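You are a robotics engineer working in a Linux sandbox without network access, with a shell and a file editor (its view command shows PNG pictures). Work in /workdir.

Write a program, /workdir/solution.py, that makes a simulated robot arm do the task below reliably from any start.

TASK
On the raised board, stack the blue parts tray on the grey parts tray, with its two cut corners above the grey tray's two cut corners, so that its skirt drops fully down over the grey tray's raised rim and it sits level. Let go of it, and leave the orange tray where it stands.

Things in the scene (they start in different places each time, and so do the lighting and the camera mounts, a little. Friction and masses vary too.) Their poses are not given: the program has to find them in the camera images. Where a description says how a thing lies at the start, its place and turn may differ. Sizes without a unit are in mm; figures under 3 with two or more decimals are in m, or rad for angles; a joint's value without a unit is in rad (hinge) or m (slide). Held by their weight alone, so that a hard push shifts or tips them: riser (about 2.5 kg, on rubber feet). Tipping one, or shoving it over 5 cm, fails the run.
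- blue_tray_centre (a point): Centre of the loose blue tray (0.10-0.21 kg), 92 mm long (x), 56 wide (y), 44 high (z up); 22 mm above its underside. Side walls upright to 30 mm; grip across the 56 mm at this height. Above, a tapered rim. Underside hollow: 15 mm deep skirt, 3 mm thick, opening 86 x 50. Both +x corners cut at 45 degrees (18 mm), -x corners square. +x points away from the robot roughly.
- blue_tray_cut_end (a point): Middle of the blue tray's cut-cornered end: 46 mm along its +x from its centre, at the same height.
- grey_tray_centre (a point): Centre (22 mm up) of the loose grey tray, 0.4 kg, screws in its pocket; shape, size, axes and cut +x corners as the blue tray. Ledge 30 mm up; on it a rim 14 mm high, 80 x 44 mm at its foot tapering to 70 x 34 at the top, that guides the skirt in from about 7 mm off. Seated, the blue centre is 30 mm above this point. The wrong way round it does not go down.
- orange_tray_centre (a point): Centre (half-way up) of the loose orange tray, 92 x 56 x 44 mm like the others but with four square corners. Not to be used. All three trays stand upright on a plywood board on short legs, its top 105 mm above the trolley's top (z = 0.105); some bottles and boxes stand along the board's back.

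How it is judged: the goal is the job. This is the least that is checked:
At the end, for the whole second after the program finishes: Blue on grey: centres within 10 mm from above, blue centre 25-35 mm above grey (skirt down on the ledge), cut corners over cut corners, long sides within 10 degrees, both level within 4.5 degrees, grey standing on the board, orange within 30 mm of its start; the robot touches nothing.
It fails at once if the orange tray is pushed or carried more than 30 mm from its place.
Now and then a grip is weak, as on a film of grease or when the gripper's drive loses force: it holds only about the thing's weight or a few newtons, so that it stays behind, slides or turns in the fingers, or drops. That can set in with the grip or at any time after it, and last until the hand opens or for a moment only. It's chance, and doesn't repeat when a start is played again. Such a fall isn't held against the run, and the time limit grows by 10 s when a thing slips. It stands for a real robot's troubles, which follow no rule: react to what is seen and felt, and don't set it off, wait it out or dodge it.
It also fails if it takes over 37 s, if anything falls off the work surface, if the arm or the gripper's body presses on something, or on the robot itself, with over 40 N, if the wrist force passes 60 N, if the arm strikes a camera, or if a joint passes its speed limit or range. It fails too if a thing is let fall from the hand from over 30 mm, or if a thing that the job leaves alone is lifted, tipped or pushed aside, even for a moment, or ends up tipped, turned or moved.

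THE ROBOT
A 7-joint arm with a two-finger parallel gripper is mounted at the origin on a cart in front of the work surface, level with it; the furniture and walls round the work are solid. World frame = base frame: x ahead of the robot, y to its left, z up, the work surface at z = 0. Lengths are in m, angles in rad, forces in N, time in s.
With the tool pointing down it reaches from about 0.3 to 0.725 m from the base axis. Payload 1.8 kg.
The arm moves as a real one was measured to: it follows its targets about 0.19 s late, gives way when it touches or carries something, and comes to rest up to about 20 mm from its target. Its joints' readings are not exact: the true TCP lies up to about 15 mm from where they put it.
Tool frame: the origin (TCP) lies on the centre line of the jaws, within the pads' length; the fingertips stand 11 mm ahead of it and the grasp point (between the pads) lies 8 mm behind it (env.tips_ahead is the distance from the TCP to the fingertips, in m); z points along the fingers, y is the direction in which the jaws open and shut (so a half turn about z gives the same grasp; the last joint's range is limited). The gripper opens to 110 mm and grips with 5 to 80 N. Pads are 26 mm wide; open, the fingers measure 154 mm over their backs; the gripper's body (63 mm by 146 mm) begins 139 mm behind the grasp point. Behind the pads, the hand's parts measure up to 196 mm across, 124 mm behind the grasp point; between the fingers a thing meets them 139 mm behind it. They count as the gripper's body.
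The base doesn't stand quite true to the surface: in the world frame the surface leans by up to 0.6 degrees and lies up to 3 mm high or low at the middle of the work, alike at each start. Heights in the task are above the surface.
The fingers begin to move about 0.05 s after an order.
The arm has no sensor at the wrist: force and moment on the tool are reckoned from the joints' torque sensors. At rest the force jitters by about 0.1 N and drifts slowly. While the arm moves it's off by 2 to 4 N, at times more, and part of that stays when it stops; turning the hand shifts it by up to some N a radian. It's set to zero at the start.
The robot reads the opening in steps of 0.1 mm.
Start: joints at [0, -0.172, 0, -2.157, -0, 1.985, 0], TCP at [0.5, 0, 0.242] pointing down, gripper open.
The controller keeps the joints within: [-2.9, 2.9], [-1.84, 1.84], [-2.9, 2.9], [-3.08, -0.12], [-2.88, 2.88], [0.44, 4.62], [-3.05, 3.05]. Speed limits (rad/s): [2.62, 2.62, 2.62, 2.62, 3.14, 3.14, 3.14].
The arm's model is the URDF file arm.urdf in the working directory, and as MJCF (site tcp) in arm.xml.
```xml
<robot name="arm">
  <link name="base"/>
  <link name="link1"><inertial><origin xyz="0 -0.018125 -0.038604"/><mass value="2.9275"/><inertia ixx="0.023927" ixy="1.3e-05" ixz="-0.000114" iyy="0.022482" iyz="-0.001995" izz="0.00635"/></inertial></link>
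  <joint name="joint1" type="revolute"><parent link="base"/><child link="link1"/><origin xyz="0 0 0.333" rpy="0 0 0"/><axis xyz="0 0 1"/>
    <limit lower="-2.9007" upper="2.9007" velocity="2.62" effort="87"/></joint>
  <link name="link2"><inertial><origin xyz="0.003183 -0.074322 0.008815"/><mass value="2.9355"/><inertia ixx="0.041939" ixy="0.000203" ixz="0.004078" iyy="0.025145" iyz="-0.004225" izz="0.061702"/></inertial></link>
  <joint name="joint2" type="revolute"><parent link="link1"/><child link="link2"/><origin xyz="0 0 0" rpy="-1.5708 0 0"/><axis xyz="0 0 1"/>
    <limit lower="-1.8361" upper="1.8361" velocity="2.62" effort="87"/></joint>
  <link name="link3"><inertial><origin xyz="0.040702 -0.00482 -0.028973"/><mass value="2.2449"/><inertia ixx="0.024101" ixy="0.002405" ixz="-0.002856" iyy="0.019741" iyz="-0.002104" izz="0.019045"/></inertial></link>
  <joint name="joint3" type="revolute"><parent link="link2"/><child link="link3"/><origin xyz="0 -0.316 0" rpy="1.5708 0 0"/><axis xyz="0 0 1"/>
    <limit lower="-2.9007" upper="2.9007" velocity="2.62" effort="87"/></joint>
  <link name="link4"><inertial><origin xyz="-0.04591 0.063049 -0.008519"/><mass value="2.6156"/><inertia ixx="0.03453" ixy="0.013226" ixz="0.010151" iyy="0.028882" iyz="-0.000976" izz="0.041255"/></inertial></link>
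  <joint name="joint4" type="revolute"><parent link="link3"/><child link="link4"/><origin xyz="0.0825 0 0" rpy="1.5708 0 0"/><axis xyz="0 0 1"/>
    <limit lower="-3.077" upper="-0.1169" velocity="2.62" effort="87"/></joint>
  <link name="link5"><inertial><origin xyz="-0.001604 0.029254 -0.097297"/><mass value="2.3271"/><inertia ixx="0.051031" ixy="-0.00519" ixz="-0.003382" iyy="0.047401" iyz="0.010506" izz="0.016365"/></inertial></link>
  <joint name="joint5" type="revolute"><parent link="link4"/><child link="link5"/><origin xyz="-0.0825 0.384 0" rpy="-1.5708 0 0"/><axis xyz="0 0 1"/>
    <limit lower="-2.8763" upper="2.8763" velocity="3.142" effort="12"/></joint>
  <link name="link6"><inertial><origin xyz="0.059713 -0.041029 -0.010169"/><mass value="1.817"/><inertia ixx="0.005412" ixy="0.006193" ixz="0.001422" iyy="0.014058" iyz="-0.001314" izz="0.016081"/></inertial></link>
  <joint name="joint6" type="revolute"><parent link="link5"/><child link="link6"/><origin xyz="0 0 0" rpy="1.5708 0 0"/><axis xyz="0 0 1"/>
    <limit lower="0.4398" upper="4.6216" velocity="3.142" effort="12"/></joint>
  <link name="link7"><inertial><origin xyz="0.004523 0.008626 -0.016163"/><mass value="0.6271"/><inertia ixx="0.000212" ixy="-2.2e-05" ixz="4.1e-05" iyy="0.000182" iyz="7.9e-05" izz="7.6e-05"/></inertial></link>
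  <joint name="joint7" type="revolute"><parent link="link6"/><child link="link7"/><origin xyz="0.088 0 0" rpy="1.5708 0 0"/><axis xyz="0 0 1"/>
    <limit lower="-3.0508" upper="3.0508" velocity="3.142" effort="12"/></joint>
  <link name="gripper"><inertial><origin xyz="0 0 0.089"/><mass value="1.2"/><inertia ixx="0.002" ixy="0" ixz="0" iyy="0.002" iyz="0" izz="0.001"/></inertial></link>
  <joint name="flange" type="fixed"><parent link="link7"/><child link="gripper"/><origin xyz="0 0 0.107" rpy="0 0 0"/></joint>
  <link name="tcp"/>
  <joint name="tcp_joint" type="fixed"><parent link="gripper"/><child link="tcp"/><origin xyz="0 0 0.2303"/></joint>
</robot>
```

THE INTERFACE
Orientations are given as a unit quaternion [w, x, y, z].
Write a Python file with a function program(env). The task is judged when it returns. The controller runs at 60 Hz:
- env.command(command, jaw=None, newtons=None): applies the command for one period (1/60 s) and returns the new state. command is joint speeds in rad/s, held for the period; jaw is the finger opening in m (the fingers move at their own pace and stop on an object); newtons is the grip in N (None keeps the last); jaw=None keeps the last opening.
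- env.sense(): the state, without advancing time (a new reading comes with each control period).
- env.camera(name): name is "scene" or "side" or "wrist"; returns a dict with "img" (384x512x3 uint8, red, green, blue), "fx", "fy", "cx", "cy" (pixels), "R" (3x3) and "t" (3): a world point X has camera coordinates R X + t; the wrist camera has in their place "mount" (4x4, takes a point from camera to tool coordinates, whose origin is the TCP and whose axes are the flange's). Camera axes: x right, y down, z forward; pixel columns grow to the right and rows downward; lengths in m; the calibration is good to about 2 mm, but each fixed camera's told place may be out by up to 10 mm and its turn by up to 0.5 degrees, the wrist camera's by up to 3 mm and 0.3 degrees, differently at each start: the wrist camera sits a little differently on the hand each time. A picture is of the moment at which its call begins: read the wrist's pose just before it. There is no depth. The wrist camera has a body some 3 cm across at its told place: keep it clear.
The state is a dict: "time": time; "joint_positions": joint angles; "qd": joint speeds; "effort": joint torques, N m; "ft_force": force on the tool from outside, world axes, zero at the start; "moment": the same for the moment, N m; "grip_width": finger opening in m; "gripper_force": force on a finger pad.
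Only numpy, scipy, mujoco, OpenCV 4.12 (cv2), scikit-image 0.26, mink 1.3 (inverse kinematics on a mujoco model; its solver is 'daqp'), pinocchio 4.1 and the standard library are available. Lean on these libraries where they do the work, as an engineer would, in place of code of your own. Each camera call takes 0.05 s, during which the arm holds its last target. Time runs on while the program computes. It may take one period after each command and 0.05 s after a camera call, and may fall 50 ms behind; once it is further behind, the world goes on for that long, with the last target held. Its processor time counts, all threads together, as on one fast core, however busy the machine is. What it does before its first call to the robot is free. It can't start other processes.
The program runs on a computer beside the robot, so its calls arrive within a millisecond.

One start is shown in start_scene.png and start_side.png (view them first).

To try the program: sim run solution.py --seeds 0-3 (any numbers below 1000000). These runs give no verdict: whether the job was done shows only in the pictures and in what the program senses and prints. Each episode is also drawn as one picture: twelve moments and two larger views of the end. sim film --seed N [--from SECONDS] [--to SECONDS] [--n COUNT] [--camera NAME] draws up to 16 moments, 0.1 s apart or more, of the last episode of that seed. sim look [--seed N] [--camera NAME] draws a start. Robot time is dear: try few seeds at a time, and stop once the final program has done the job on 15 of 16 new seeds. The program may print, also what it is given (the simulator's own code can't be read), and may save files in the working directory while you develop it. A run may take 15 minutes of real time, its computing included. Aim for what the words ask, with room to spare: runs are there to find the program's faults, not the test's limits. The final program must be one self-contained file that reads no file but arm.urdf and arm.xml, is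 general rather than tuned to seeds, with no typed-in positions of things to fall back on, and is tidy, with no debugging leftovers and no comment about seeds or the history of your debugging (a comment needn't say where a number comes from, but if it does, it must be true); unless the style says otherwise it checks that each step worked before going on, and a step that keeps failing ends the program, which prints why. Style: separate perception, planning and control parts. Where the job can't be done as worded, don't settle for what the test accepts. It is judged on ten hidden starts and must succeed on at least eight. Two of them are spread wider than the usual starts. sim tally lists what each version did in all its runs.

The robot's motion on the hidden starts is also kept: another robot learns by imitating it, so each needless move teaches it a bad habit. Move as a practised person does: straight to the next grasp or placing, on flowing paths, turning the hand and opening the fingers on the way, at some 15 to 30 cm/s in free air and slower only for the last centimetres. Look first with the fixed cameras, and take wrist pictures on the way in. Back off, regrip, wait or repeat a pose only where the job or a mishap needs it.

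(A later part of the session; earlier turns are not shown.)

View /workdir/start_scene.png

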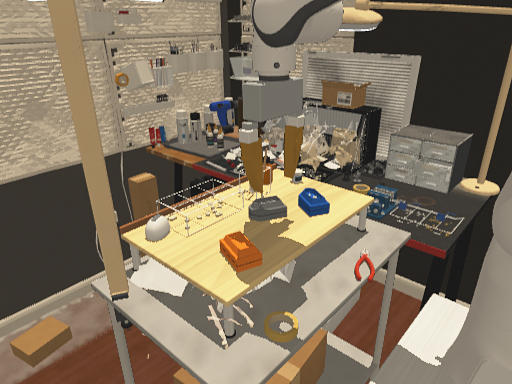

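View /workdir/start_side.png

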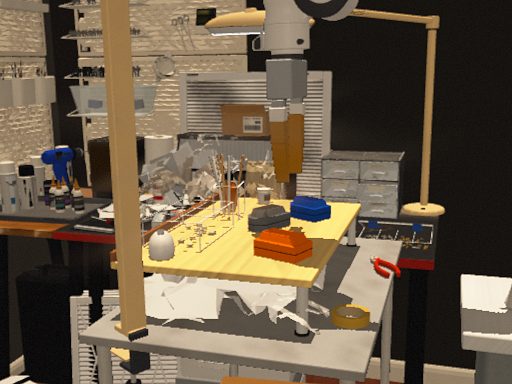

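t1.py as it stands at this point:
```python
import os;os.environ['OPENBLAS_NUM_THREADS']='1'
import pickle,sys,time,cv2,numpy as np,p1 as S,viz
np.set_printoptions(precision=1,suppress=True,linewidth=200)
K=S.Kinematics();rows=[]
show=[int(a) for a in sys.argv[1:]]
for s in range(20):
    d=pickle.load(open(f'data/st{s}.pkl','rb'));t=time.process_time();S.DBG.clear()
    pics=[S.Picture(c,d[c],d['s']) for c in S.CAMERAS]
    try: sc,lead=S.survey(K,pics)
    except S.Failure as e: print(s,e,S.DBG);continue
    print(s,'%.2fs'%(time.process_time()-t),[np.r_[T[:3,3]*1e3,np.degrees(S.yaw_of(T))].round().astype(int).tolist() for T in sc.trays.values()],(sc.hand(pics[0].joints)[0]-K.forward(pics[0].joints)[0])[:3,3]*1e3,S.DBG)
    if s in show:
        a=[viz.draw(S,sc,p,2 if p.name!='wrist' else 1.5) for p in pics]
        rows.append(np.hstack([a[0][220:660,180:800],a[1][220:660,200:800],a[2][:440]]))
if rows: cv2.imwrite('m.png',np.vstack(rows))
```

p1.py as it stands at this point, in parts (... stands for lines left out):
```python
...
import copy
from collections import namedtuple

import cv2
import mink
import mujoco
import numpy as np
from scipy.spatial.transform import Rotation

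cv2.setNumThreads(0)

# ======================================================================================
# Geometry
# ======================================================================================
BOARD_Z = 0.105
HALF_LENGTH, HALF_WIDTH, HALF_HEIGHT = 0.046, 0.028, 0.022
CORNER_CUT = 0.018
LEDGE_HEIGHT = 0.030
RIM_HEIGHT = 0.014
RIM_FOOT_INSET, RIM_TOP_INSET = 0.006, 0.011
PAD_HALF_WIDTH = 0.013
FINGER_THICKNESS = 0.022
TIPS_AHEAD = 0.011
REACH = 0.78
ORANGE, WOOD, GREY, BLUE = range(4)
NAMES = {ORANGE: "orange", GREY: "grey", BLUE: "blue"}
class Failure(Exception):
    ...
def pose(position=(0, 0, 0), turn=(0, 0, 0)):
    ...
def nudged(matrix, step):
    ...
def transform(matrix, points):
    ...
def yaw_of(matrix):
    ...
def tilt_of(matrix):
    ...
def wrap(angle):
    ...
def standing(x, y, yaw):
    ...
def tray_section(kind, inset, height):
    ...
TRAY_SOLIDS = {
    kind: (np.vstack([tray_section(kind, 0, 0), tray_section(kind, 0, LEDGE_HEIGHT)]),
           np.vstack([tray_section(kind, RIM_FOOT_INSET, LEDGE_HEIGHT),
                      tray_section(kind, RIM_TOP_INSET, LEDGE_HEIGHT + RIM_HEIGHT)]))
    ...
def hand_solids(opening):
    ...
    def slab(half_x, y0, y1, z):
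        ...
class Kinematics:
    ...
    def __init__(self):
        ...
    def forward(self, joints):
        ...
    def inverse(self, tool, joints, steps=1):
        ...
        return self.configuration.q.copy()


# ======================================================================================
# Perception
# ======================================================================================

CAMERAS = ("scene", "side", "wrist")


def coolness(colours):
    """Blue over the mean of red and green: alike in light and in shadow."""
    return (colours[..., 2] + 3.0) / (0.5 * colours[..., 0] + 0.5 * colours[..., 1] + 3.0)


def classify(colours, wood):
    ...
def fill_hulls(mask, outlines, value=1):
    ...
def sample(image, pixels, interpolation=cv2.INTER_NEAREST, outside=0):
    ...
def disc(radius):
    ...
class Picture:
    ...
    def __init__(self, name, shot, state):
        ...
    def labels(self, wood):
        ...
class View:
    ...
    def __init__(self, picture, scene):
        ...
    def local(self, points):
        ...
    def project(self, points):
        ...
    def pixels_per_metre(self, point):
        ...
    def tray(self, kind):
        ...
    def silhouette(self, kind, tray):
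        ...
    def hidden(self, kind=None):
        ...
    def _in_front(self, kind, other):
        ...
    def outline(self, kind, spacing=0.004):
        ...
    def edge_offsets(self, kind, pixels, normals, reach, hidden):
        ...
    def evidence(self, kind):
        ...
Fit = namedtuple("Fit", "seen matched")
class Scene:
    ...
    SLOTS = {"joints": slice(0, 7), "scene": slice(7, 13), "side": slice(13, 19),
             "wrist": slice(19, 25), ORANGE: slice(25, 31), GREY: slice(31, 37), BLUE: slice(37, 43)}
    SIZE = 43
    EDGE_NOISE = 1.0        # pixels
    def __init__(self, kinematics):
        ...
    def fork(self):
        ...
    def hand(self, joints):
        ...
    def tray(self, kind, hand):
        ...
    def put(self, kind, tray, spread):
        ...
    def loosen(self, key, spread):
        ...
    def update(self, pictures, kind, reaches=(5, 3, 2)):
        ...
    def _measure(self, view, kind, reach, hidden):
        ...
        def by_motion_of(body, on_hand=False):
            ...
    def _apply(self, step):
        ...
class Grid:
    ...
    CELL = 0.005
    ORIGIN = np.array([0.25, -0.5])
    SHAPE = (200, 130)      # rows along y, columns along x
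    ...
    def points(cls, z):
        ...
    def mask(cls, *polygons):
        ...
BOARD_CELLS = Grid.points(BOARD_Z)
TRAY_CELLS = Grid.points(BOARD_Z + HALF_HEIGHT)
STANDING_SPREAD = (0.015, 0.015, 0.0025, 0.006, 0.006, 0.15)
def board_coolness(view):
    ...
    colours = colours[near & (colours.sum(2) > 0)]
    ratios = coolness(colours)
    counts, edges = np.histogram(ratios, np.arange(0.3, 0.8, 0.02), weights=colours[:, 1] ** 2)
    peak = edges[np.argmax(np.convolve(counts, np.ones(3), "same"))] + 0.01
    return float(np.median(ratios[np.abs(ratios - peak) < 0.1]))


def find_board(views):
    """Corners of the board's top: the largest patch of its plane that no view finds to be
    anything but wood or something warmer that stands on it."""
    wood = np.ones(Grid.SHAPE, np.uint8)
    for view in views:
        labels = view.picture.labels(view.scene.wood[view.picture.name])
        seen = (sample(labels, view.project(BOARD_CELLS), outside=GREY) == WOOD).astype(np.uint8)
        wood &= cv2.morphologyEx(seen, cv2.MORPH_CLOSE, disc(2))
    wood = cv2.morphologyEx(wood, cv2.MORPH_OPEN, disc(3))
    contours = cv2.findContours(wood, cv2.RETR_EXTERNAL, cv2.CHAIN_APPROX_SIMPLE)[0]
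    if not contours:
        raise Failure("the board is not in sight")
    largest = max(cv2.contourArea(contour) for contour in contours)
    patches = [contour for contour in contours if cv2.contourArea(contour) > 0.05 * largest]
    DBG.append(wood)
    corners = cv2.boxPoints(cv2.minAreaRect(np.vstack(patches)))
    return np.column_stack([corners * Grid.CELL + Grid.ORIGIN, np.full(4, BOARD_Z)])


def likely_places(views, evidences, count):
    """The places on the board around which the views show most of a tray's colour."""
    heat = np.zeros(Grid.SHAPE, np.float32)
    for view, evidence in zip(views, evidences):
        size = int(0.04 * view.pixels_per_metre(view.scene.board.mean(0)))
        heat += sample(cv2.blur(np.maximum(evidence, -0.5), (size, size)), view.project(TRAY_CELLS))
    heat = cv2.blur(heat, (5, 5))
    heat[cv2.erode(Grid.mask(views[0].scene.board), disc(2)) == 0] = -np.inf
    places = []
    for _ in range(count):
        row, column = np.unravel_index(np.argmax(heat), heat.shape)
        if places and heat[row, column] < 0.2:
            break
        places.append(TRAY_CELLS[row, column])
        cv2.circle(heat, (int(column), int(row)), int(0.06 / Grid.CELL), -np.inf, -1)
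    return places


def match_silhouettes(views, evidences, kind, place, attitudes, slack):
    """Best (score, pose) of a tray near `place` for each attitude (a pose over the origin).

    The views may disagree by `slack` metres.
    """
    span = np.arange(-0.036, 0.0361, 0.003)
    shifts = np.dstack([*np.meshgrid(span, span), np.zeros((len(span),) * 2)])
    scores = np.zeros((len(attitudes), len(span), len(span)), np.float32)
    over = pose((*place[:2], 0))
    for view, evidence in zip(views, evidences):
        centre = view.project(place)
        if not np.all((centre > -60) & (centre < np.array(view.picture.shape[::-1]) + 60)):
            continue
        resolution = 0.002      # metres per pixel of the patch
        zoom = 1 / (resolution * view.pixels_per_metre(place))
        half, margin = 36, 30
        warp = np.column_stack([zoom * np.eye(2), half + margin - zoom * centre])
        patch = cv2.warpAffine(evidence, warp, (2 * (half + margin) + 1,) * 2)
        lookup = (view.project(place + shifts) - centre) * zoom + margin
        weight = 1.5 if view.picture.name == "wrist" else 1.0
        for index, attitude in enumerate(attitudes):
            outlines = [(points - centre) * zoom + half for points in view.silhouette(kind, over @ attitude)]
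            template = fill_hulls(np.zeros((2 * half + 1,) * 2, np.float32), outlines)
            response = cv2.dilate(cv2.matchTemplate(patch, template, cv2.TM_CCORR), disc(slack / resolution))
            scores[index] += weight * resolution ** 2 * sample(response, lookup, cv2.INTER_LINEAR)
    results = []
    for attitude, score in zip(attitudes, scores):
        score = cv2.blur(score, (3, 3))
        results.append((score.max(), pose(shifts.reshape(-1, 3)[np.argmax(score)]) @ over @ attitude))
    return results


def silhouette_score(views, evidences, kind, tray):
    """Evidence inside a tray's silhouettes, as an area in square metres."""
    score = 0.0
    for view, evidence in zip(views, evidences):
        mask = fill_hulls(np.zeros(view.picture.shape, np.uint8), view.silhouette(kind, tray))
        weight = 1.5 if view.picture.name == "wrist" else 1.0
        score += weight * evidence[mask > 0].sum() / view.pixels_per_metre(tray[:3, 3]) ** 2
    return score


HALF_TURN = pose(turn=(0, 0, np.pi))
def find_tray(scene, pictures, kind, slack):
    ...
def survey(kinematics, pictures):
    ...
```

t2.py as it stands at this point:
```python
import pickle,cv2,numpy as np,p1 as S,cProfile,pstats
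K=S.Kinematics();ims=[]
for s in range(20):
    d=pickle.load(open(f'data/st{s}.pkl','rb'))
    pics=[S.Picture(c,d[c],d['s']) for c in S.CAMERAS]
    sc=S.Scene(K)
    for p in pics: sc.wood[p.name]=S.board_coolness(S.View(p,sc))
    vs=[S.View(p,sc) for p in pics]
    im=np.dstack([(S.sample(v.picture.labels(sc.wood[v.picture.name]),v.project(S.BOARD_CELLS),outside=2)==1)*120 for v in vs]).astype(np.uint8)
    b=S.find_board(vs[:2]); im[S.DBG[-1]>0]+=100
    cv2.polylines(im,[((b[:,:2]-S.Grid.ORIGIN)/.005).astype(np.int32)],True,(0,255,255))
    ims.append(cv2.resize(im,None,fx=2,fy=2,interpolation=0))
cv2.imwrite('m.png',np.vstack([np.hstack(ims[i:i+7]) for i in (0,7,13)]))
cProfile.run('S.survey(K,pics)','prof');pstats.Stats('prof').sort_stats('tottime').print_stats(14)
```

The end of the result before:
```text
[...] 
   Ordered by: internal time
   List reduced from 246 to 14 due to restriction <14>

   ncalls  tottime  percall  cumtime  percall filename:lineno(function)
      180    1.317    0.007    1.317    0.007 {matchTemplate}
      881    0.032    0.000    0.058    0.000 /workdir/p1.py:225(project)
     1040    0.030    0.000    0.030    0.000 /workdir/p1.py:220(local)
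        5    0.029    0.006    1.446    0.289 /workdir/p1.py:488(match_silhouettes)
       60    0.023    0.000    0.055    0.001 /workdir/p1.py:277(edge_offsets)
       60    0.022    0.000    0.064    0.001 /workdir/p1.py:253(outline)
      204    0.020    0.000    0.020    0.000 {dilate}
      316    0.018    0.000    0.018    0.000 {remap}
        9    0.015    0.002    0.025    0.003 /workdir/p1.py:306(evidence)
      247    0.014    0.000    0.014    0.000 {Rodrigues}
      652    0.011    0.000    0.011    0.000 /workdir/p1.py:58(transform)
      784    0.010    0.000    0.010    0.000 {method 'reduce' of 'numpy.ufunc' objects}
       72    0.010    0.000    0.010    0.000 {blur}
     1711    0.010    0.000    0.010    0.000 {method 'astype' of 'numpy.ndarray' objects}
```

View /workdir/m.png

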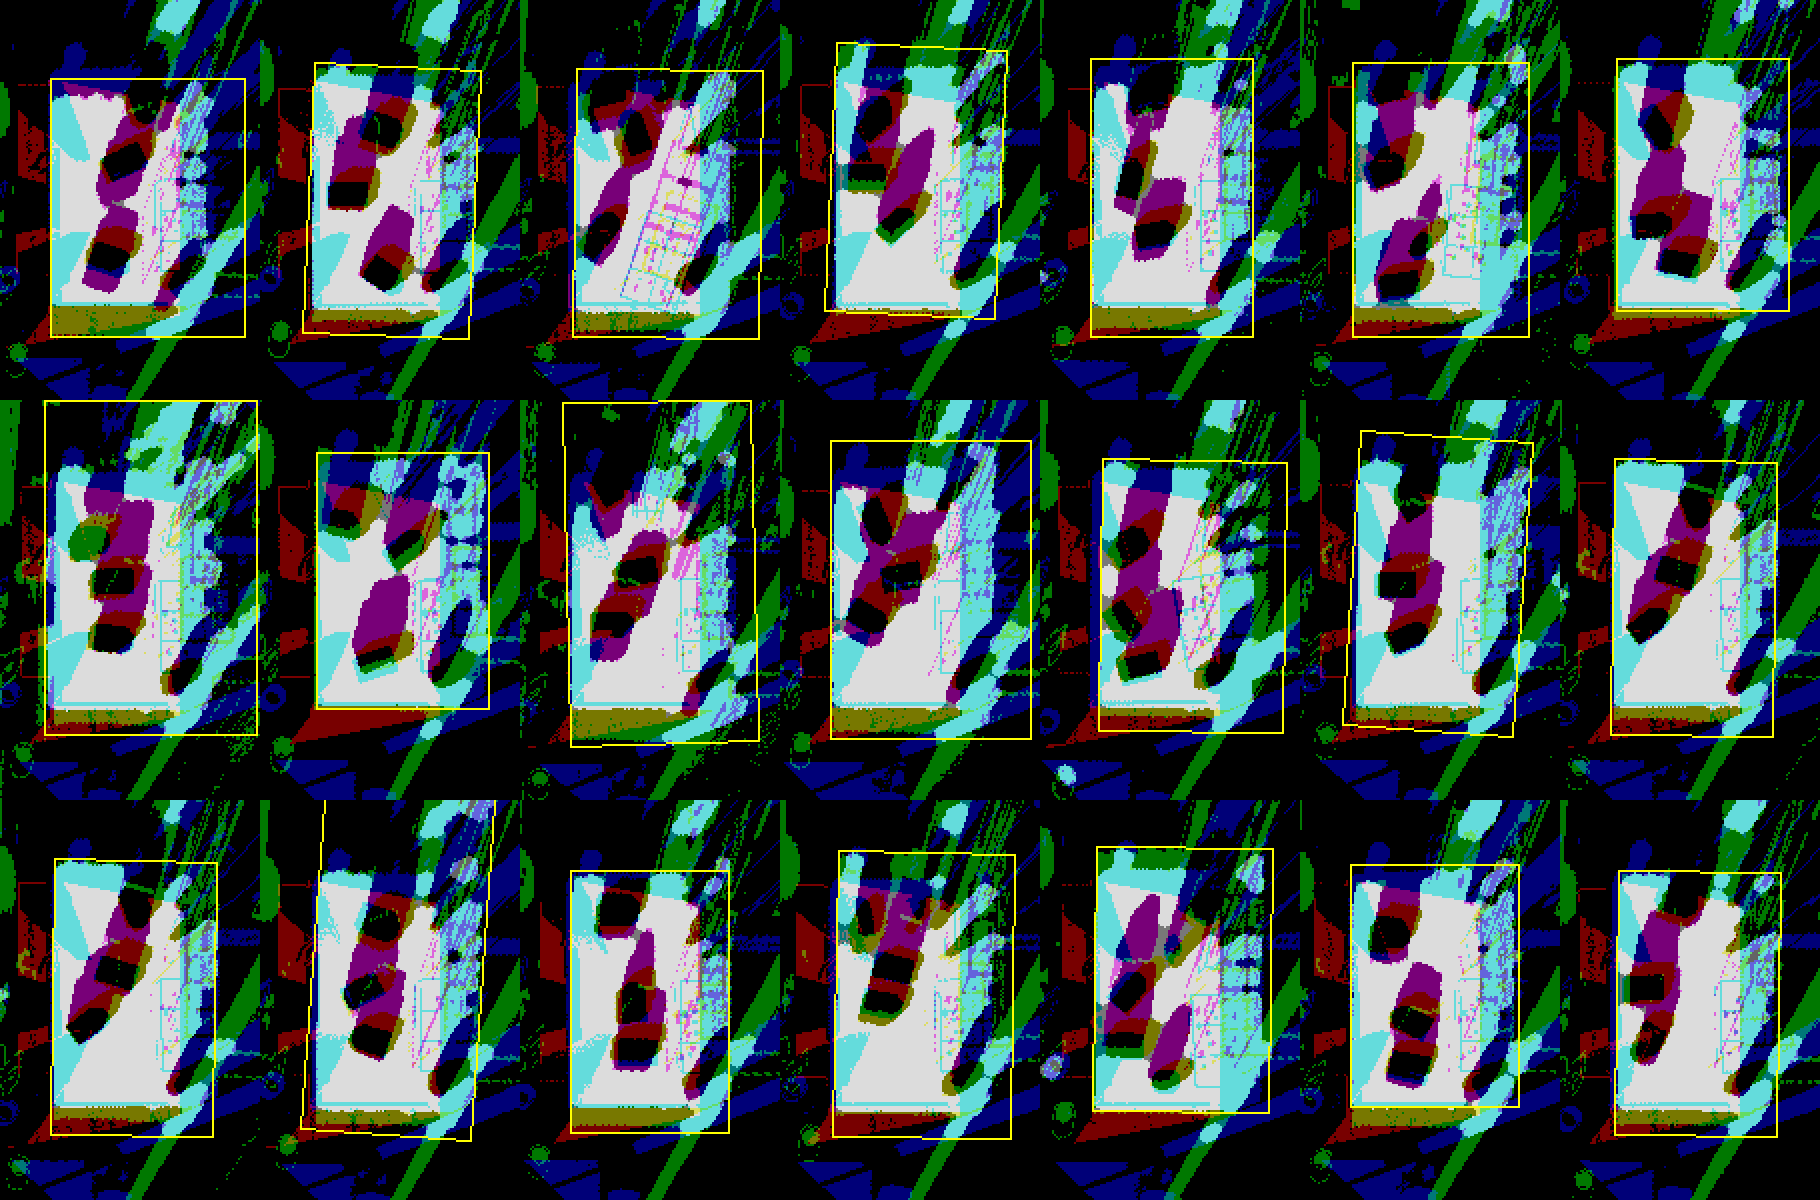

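```bash
cd /workdir; python - <<'E'
s=open('p1.py').read()
a=s.index('def find_board');b=s.index('def likely_places')
s=s[:a]+'''def find_board(views):
    """Corners of the board's top: the part of its plane that is sunlit wood in all views."""
    wood = np.ones(Grid.SHAPE, np.uint8)
    for view in views:
        colours = sample(view.picture.image, view.project(BOARD_CELLS)).astype(np.float32)
        alike = np.abs(coolness(colours) - view.scene.wood[view.picture.name]) < 0.1
        lit = alike & (colours[..., 1] > 0.78 * np.percentile(colours[alike][:, 1], 75))
        wood &= cv2.morphologyEx(lit.astype(np.uint8), cv2.MORPH_CLOSE, disc(1))
    wood = cv2.morphologyEx(wood, cv2.MORPH_OPEN, disc(2))
    DBG.append(wood)
    count, patches, stats, _ = cv2.connectedComponentsWithStats(cv2.dilate(wood, disc(4)))
    if count < 2:
        raise Failure("the board is not in sight")
    areas = stats[1:, cv2.CC_STAT_AREA]
    wood[~np.isin(patches, 1 + np.flatnonzero(areas > 0.08 * areas.max()))] = 0
    corners = cv2.boxPoints(cv2.minAreaRect(cv2.findNonZero(wood)))
    return np.column_stack([corners * Grid.CELL + Grid.ORIGIN, np.full(4, BOARD_Z)])


'''+s[b:]
a=s.index('        resolution = 0.002');b=s.index('    results = []')
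s=s[:a]+'''        zoom = 1 / (resolution * view.pixels_per_metre(place))
        warp = np.column_stack([zoom * np.eye(2), size / 2 - zoom * centre])
        patch = cv2.warpAffine(evidence, warp, (size, size))
        templates = np.zeros((len(attitudes), size, size), np.float32)
        for template, attitude in zip(templates, attitudes):
            fill_hulls(template, [(points - centre) * zoom + size / 2
                                  for points in view.silhouette(kind, over @ attitude)])
        responses = fft.fftshift(fft.irfft2(fft.rfft2(patch) * fft.rfft2(templates).conj()), axes=(1, 2))
        lookup = (view.project(place + shifts) - centre) * zoom + size / 2
        for score, response in zip(scores, responses):
            response = cv2.dilate(response, disc(slack / resolution))
            score += VIEW_WEIGHTS[view.picture.name] * resolution ** 2 * sample(response, lookup, cv2.INTER_LINEAR)
'''+s[b:]
s=s.replace("    span = np.arange(-0.036, 0.0361, 0.003)\n","    resolution, size = 0.002, 96        # metres per pixel, and pixels, of the compared patches\n    span = np.arange(-0.045, 0.0451, 0.003)\n")
s=s.replace('''        weight = 1.5 if view.picture.name == "wrist" else 1.0
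        score += weight *''','''        score += VIEW_WEIGHTS[view.picture.name] *''')
s=s.replace('CAMERAS = ("scene", "side", "wrist")\n','CAMERAS = ("scene", "side", "wrist")\nVIEW_WEIGHTS = {"scene": 1.0, "side": 1.0, "wrist": 1.5}\n')
s=s.replace("from scipy.spatial","from scipy import fft\nfrom scipy.spatial")
s=s.replace("heat[cv2.erode(Grid.mask(views[0].scene.board), disc(2)) == 0]","heat[cv2.dilate(Grid.mask(views[0].scene.board), disc(6)) == 0]")
open('p1.py','w').write(s)
E
python t2.py | head -20; cat > t3.py <<'E'
import pickle,cv2,numpy as np,p1 as S
K=S.Kinematics();ims=[]
pal=np.array([(0,100,255),(150,220,240),(110,110,110),(255,60,0)],np.uint8)
for s in range(20):
    d=pickle.load(open(f'data/st{s}.pkl','rb'))
    pics=[S.Picture(c,d[c],d['s']) for c in S.CAMERAS]
    sc=S.Scene(K)
    for p in pics: sc.wood[p.name]=S.board_coolness(S.View(p,sc))
    print(s,np.round(list(sc.wood.values()),2))
    a=[pal[p.labels(sc.wood[p.name])] for p in pics]
    ims.append(np.hstack([a[0][130:322,130:380],a[1][130:322,150:380],a[2][::2,::2]]))
ims.append(ims[0]*0)
cv2.imwrite('m2.png',np.vstack([np.hstack(ims[i:i+3]) for i in range(0,21,3)]))
E
python t3.py
```

View /workdir/m.png

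View /workdir/m2.png

```text
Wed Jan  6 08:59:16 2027    prof

         57021 function calls (56733 primitive calls) in 0.538 seconds

   Ordered by: internal time
   List reduced from 327 to 14 due to restriction <14>

   ncalls  tottime  percall  cumtime  percall filename:lineno(function)
     1040    0.032    0.000    0.032    0.000 /workdir/p1.py:222(local)
      881    0.030    0.000    0.058    0.000 /workdir/p1.py:227(project)
       60    0.029    0.000    0.070    0.001 /workdir/p1.py:279(edge_offsets)
       60    0.028    0.000    0.082    0.001 /workdir/p1.py:255(outline)
      209    0.021    0.000    0.021    0.000 {dilate}
       15    0.019    0.001    0.019    0.001 {built-in method scipy.fft._pocketfft.pypocketfft.c2r}
      316    0.018    0.000    0.018    0.000 {remap}
       30    0.017    0.001    0.017    0.001 {built-in method scipy.fft._pocketfft.pypocketfft.r2c}
        5    0.017    0.003    0.144    0.029 /workdir/p1.py:490(match_silhouettes)
      247    0.017    0.000    0.017    0.000 {Rodrigues}
        9    0.014    0.002    0.026    0.003 /workdir/p1.py:308(evidence)
0 [0.62 0.52 0.6 ]
1 [0.57 0.5  0.56]
2 [0.6  0.51 0.59]
3 [0.6  0.51 0.6 ]
4 [0.61 0.51 0.62]
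5 [0.63 0.57 0.62]
6 [0.62 0.52 0.62]
7 [0.64 0.63 0.62]
8 [0.59 0.48 0.58]
9 [0.66 0.59 0.62]
10 [0.59 0.49 0.57]
11 [0.59 0.47 0.58]
12 [0.62 0.59 0.62]
13 [0.62 0.6  0.62]
14 [0.6  0.49 0.59]
15 [0.6  0.48 0.61]
16 [0.62 0.53 0.62]
17 [0.58 0.44 0.57]
18 [0.59 0.52 0.57]
19 [0.57 0.47 0.61]
```

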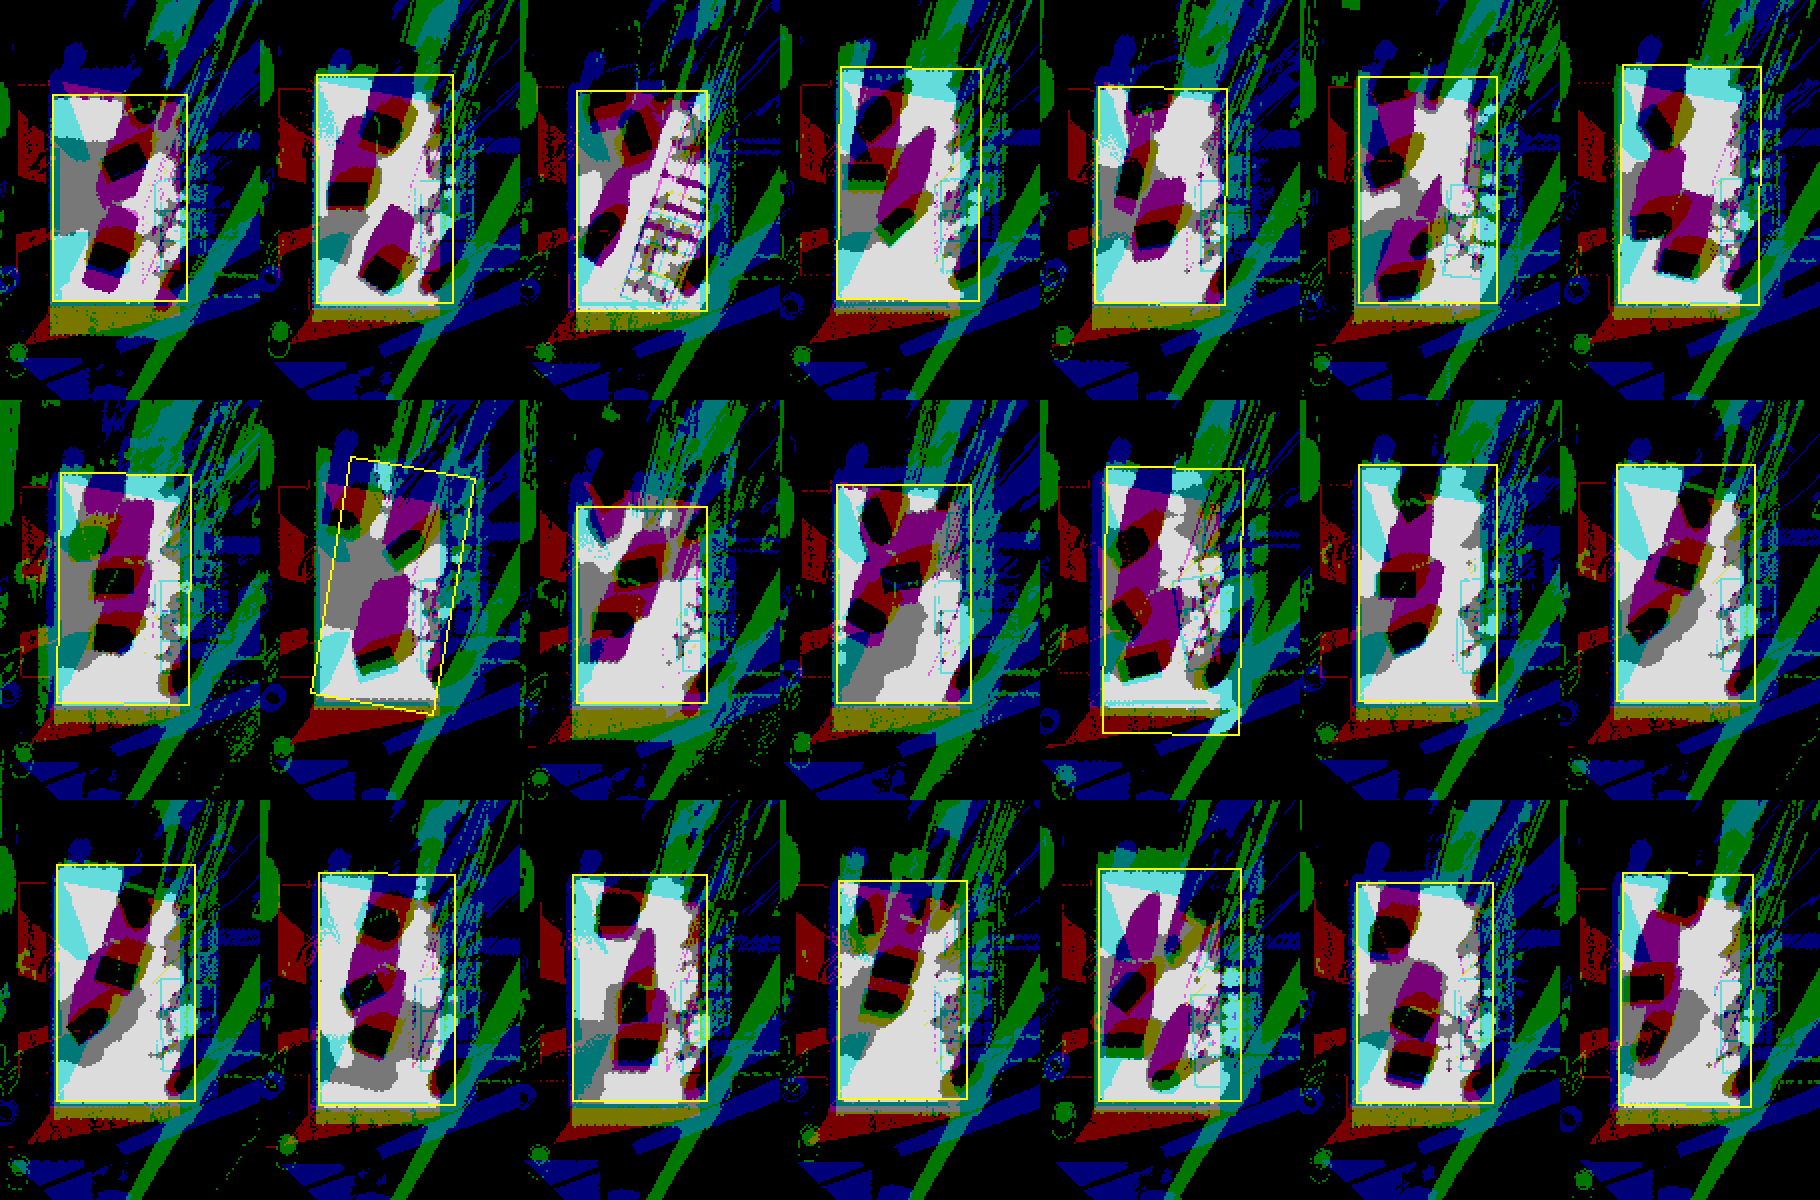

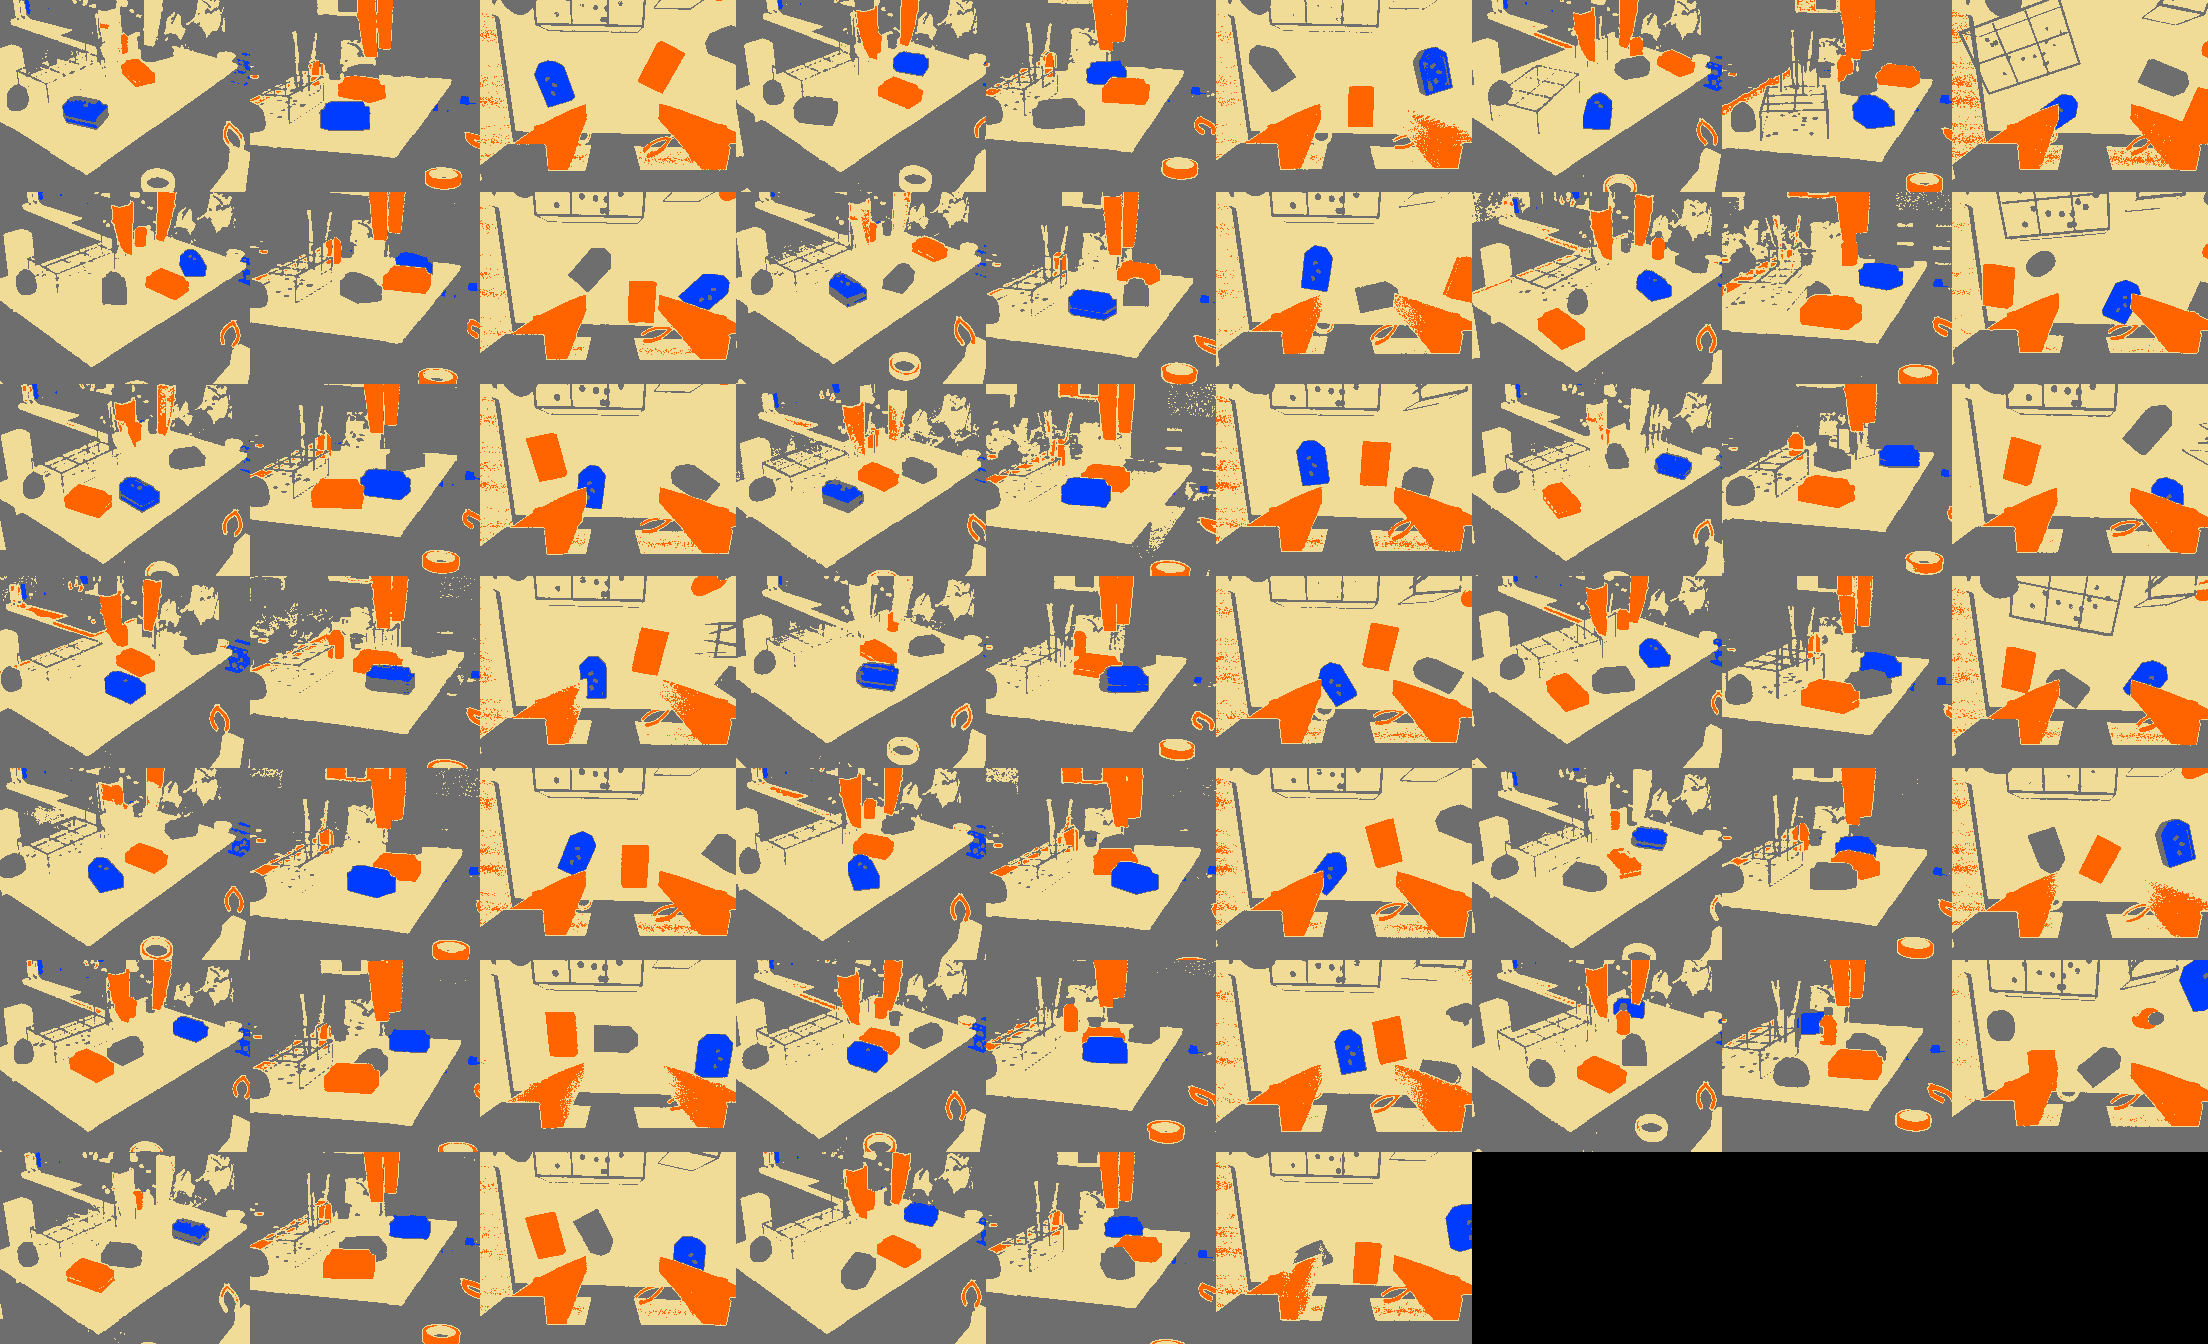

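```bash
cd /workdir; sed -i 's/^    DBG.append(wood)$//' p1.py; python t1.py; cat > t4.py <<'E'
import pickle,cv2,numpy as np,p1 as S
K=S.Kinematics();ims=[]
col={0:(0,100,255),1:(0,200,200),2:(255,255,255),3:(255,100,0)}
for s in (0,1,4,7,9,10,14,19):
    d=pickle.load(open(f'data/st{s}.pkl','rb'))
    pics=[S.Picture(c,d[c],d['s']) for c in S.CAMERAS]
    sc,_=S.survey(K,pics)
    for p in pics:
        v=S.View(p,sc);im=np.zeros((300,340,3),np.uint8);I=cv2.GaussianBlur(p.image.astype(np.float32),(3,3),.6)+3
        for k in (1,0,2,3):
            if k==1: m=S.fill_hulls(np.zeros(p.shape,np.uint8),[v.project(S.standing(.5,0,0)[:3,3]*[1,1,0]+np.array([[a,b,.105] for a in(-.07,.08) for b in(-.2,.2)]))])&(v.hidden()==0)
            else: m=S.fill_hulls(np.zeros(p.shape,np.uint8),v.silhouette(k,sc.trays[k]))&(v.hidden(k)==0)
            c=I[cv2.erode(m,np.ones((5,5)))>0]
            x=np.log(c[:,2]/c[:,1])*120+190;y=200-np.log(c[:,0]/c[:,1])*180
            im[np.clip(y,0,299).astype(int),np.clip(x,0,339).astype(int)]=col[k]
        for g in np.arange(-1.5,1.3,.5): im[::3,int(190+g*120)]=90
        for g in (-.5,0,.5,1): im[int(200-g*180),::3]=90
        cv2.putText(im,f'{s} {p.name}',(200,15),0,.5,(255,255,255));im[:,-1]=255;im[-1]=255;ims.append(im)
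cv2.imwrite('m.png',np.vstack([np.hstack(ims[i:i+6]) for i in range(0,24,6)]))
E
python t4.py
```

View /workdir/m.png

```text
0 0.45s [[521, 141, 126, 18], [557, -87, 127, 155], [606, -232, 126, 72]] [-2.6  2.1 -3. ] [('blue', [(15085, (200, 170)), (12926, (197, 119))]), ('orange', [(15862, (192, 171))]), ('grey', [(8149, (104, 83)), (7346, (105, 56))])]
1 0.32s [[556, -166, 127, 20], [471, -16, 127, 1], [556, 180, 125, 34]] [-1.3  1.8 -1.8] [('blue', [(13243, (196, 151)), (11842, (200, 123))]), ('orange', [(13947, (208, 195))]), ('grey', [(16136, (202, 197)), (13901, (205, 121))])]
2 0.44s [[456, 78, 126, -53], [470, -260, 126, 167], [538, -155, 127, -110]] [-1.   6.7 -1.5] [('blue', [(11250, (151, 151)), (9745, (146, 103))]), ('orange', [(13917, (161, 102))]), ('grey', [(13992, (182, 151)), (12509, (179, 81))])]
3 0.44s [[488, -193, 128, -43], [463, -52, 127, 1], [538, 59, 126, -42]] [-2.6  3.8 -3. ] [('blue', [(12692, (149, 121)), (11844, (152, 87))]), ('orange', [(14700, (210, 187))]), ('grey', [(14568, (181, 179)), (12026, (179, 109))])]
4 0.44s [[538, 83, 126, -8], [521, -247, 128, 169], [478, -52, 126, -76]] [-0.9  3.5 -0.2] [('blue', [(12610, (194, 156)), (9813, (183, 104))]), ('orange', [(12660, (181, 125))]), ('grey', [(10395, (159, 143)), (9266, (158, 98))])]
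5 0.42s [[469, -72, 126, -23], [493, 210, 125, 172], [467, -271, 128, 166]] [-0.5  5.3  0.1] [('blue', [(14727, (178, 178)), (12488, (174, 111))]), ('orange', [(17663, (214, 183))]), ('grey', [(5977, (129, 77)), (5963, (135, 50))])]
6 0.41s [[480, 63, 127, -5], [542, 158, 127, 13], [496, -163, 128, 58]] [-1.2  4.7 -1.8] [('blue', [(13769, (177, 163)), (11659, (179, 98))]), ('orange', [(17044, (215, 204))]), ('grey', [(14152, (160, 139)), (12462, (169, 91))])]
7 0.48s [[538, 87, 132, 6], [536, -47, 133, -3], [480, -148, 115, -18]] [ 1.5 -2.3  2.7] [('blue', [(9054, (192, 154)), (7796, (188, 109))]), ('orange', [(7190, (184, 116))]), ('grey', [(2035, (143, 45)), (1540, (138, 20))])]
8 0.46s [[456, -178, 129, 12], [532, 151, 126, 164], [607, -117, 127, -37]] [-1.6  2.3 -2. ] [('blue', [(11574, (158, 148)), (9910, (161, 116))]), ('orange', [(15369, (202, 195))]), ('grey', [(14675, (179, 168)), (12698, (178, 105))])]
9 the grey tray was not found [('blue', [(9239, (179, 133)), (7542, (179, 100))]), ('orange', [(7525, (163, 94))]), ('grey', [(-11818, (142, 19)), (-12229, (140, 22))])]
10 0.50s [[469, 44, 126, 32], [551, -50, 126, 170], [494, -180, 127, 67]] [-1.3  4.5 -0.8] [('blue', [(13494, (185, 159)), (11795, (188, 119))]), ('orange', [(12865, (165, 156))]), ('grey', [(12612, (165, 146)), (11405, (168, 89))])]
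11 0.42s [[480, -126, 127, -31], [497, 165, 126, 167], [461, 58, 127, 57]] [0.2 5.5 0.7] [('blue', [(12514, (154, 138)), (10732, (158, 88))]), ('orange', [(16813, (197, 185))]), ('grey', [(12268, (164, 149)), (10637, (158, 83))])]
12 0.38s [[517, 90, 126, -23], [491, -34, 127, 2], [520, -243, 128, -121]] [-1.8  4.2 -2.2] [('blue', [(14931, (170, 170)), (13012, (178, 118))]), ('orange', [(15039, (186, 170))]), ('grey', [(10208, (148, 105)), (8342, (147, 70))])]
13 0.40s [[472, 59, 127, -36], [538, -58, 127, 18], [584, -218, 127, 71]] [-3.9  4.5 -3.5] [('blue', [(13058, (163, 163)), (11540, (165, 96))]), ('orange', [(14531, (169, 150))]), ('grey', [(9798, (117, 97)), (8997, (124, 66))])]
14 0.45s [[550, -176, 128, 22], [508, -17, 127, 155], [523, 95, 126, -161]] [-0.6  4.9 -1.7] [('blue', [(11917, (198, 132)), (11126, (201, 103))]), ('orange', [(7563, (196, 139))]), ('grey', [(13856, (192, 173)), (11887, (186, 109))])]
15 0.43s [[500, -212, 127, 2], [539, 121, 126, 2], [532, 7, 126, -91]] [-2.6  2.3 -3.6] [('blue', [(17882, (193, 193)), (15725, (196, 139))]), ('orange', [(16567, (211, 188))]), ('grey', [(11560, (148, 147)), (9932, (148, 87))])]
16 0.46s [[508, 14, 126, 12], [533, -70, 126, 15], [460, -184, 128, -95]] [-1.   4.9 -2.4] [('blue', [(14915, (195, 195)), (12889, (193, 135))]), ('orange', [(10268, (141, 118))]), ('grey', [(7772, (143, 111)), (7016, (139, 67))])]
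17 0.46s [[648, -218, 128, 34], [457, 108, 126, 2], [474, -22, 127, -49]] [-2.9  3.4 -3.8] [('blue', [(10243, (138, 96)), (9371, (143, 80))]), ('orange', [(11669, (168, 142))]), ('grey', [(11637, (153, 149)), (10189, (150, 96))])]
18 0.46s [[476, -159, 127, 5], [518, 160, 126, 13], [524, 52, 126, -151]] [-1.9  3.9 -2.7] [('blue', [(11050, (165, 119)), (5765, (171, 105))]), ('orange', [(16007, (214, 187))]), ('grey', [(12858, (156, 156)), (10922, (156, 98))])]
19 0.48s [[550, -236, 127, 19], [461, -26, 126, -2], [467, 109, 127, 116]] [-1.5  5.2 -2. ] [('blue', [(14895, (170, 154)), (13826, (166, 120))]), ('orange', [(14039, (208, 176))]), ('grey', [(6488, (152, 122)), (5434, (157, 80))])]
Traceback (most recent call last):
  File "/workdir/t4.py", line 7, in <module>
    sc,_=S.survey(K,pics)
         ~~~~~~~~^^^^^^^^
  File "/workdir/p1.py", line 571, in survey
    return find_tray(scene, pictures, GREY, 0.002)
  File "/workdir/p1.py", line 558, in find_tray
    raise Failure(f"the {NAMES[kind]} tray was not found")
p1.Failure: the grey tray was not found
```

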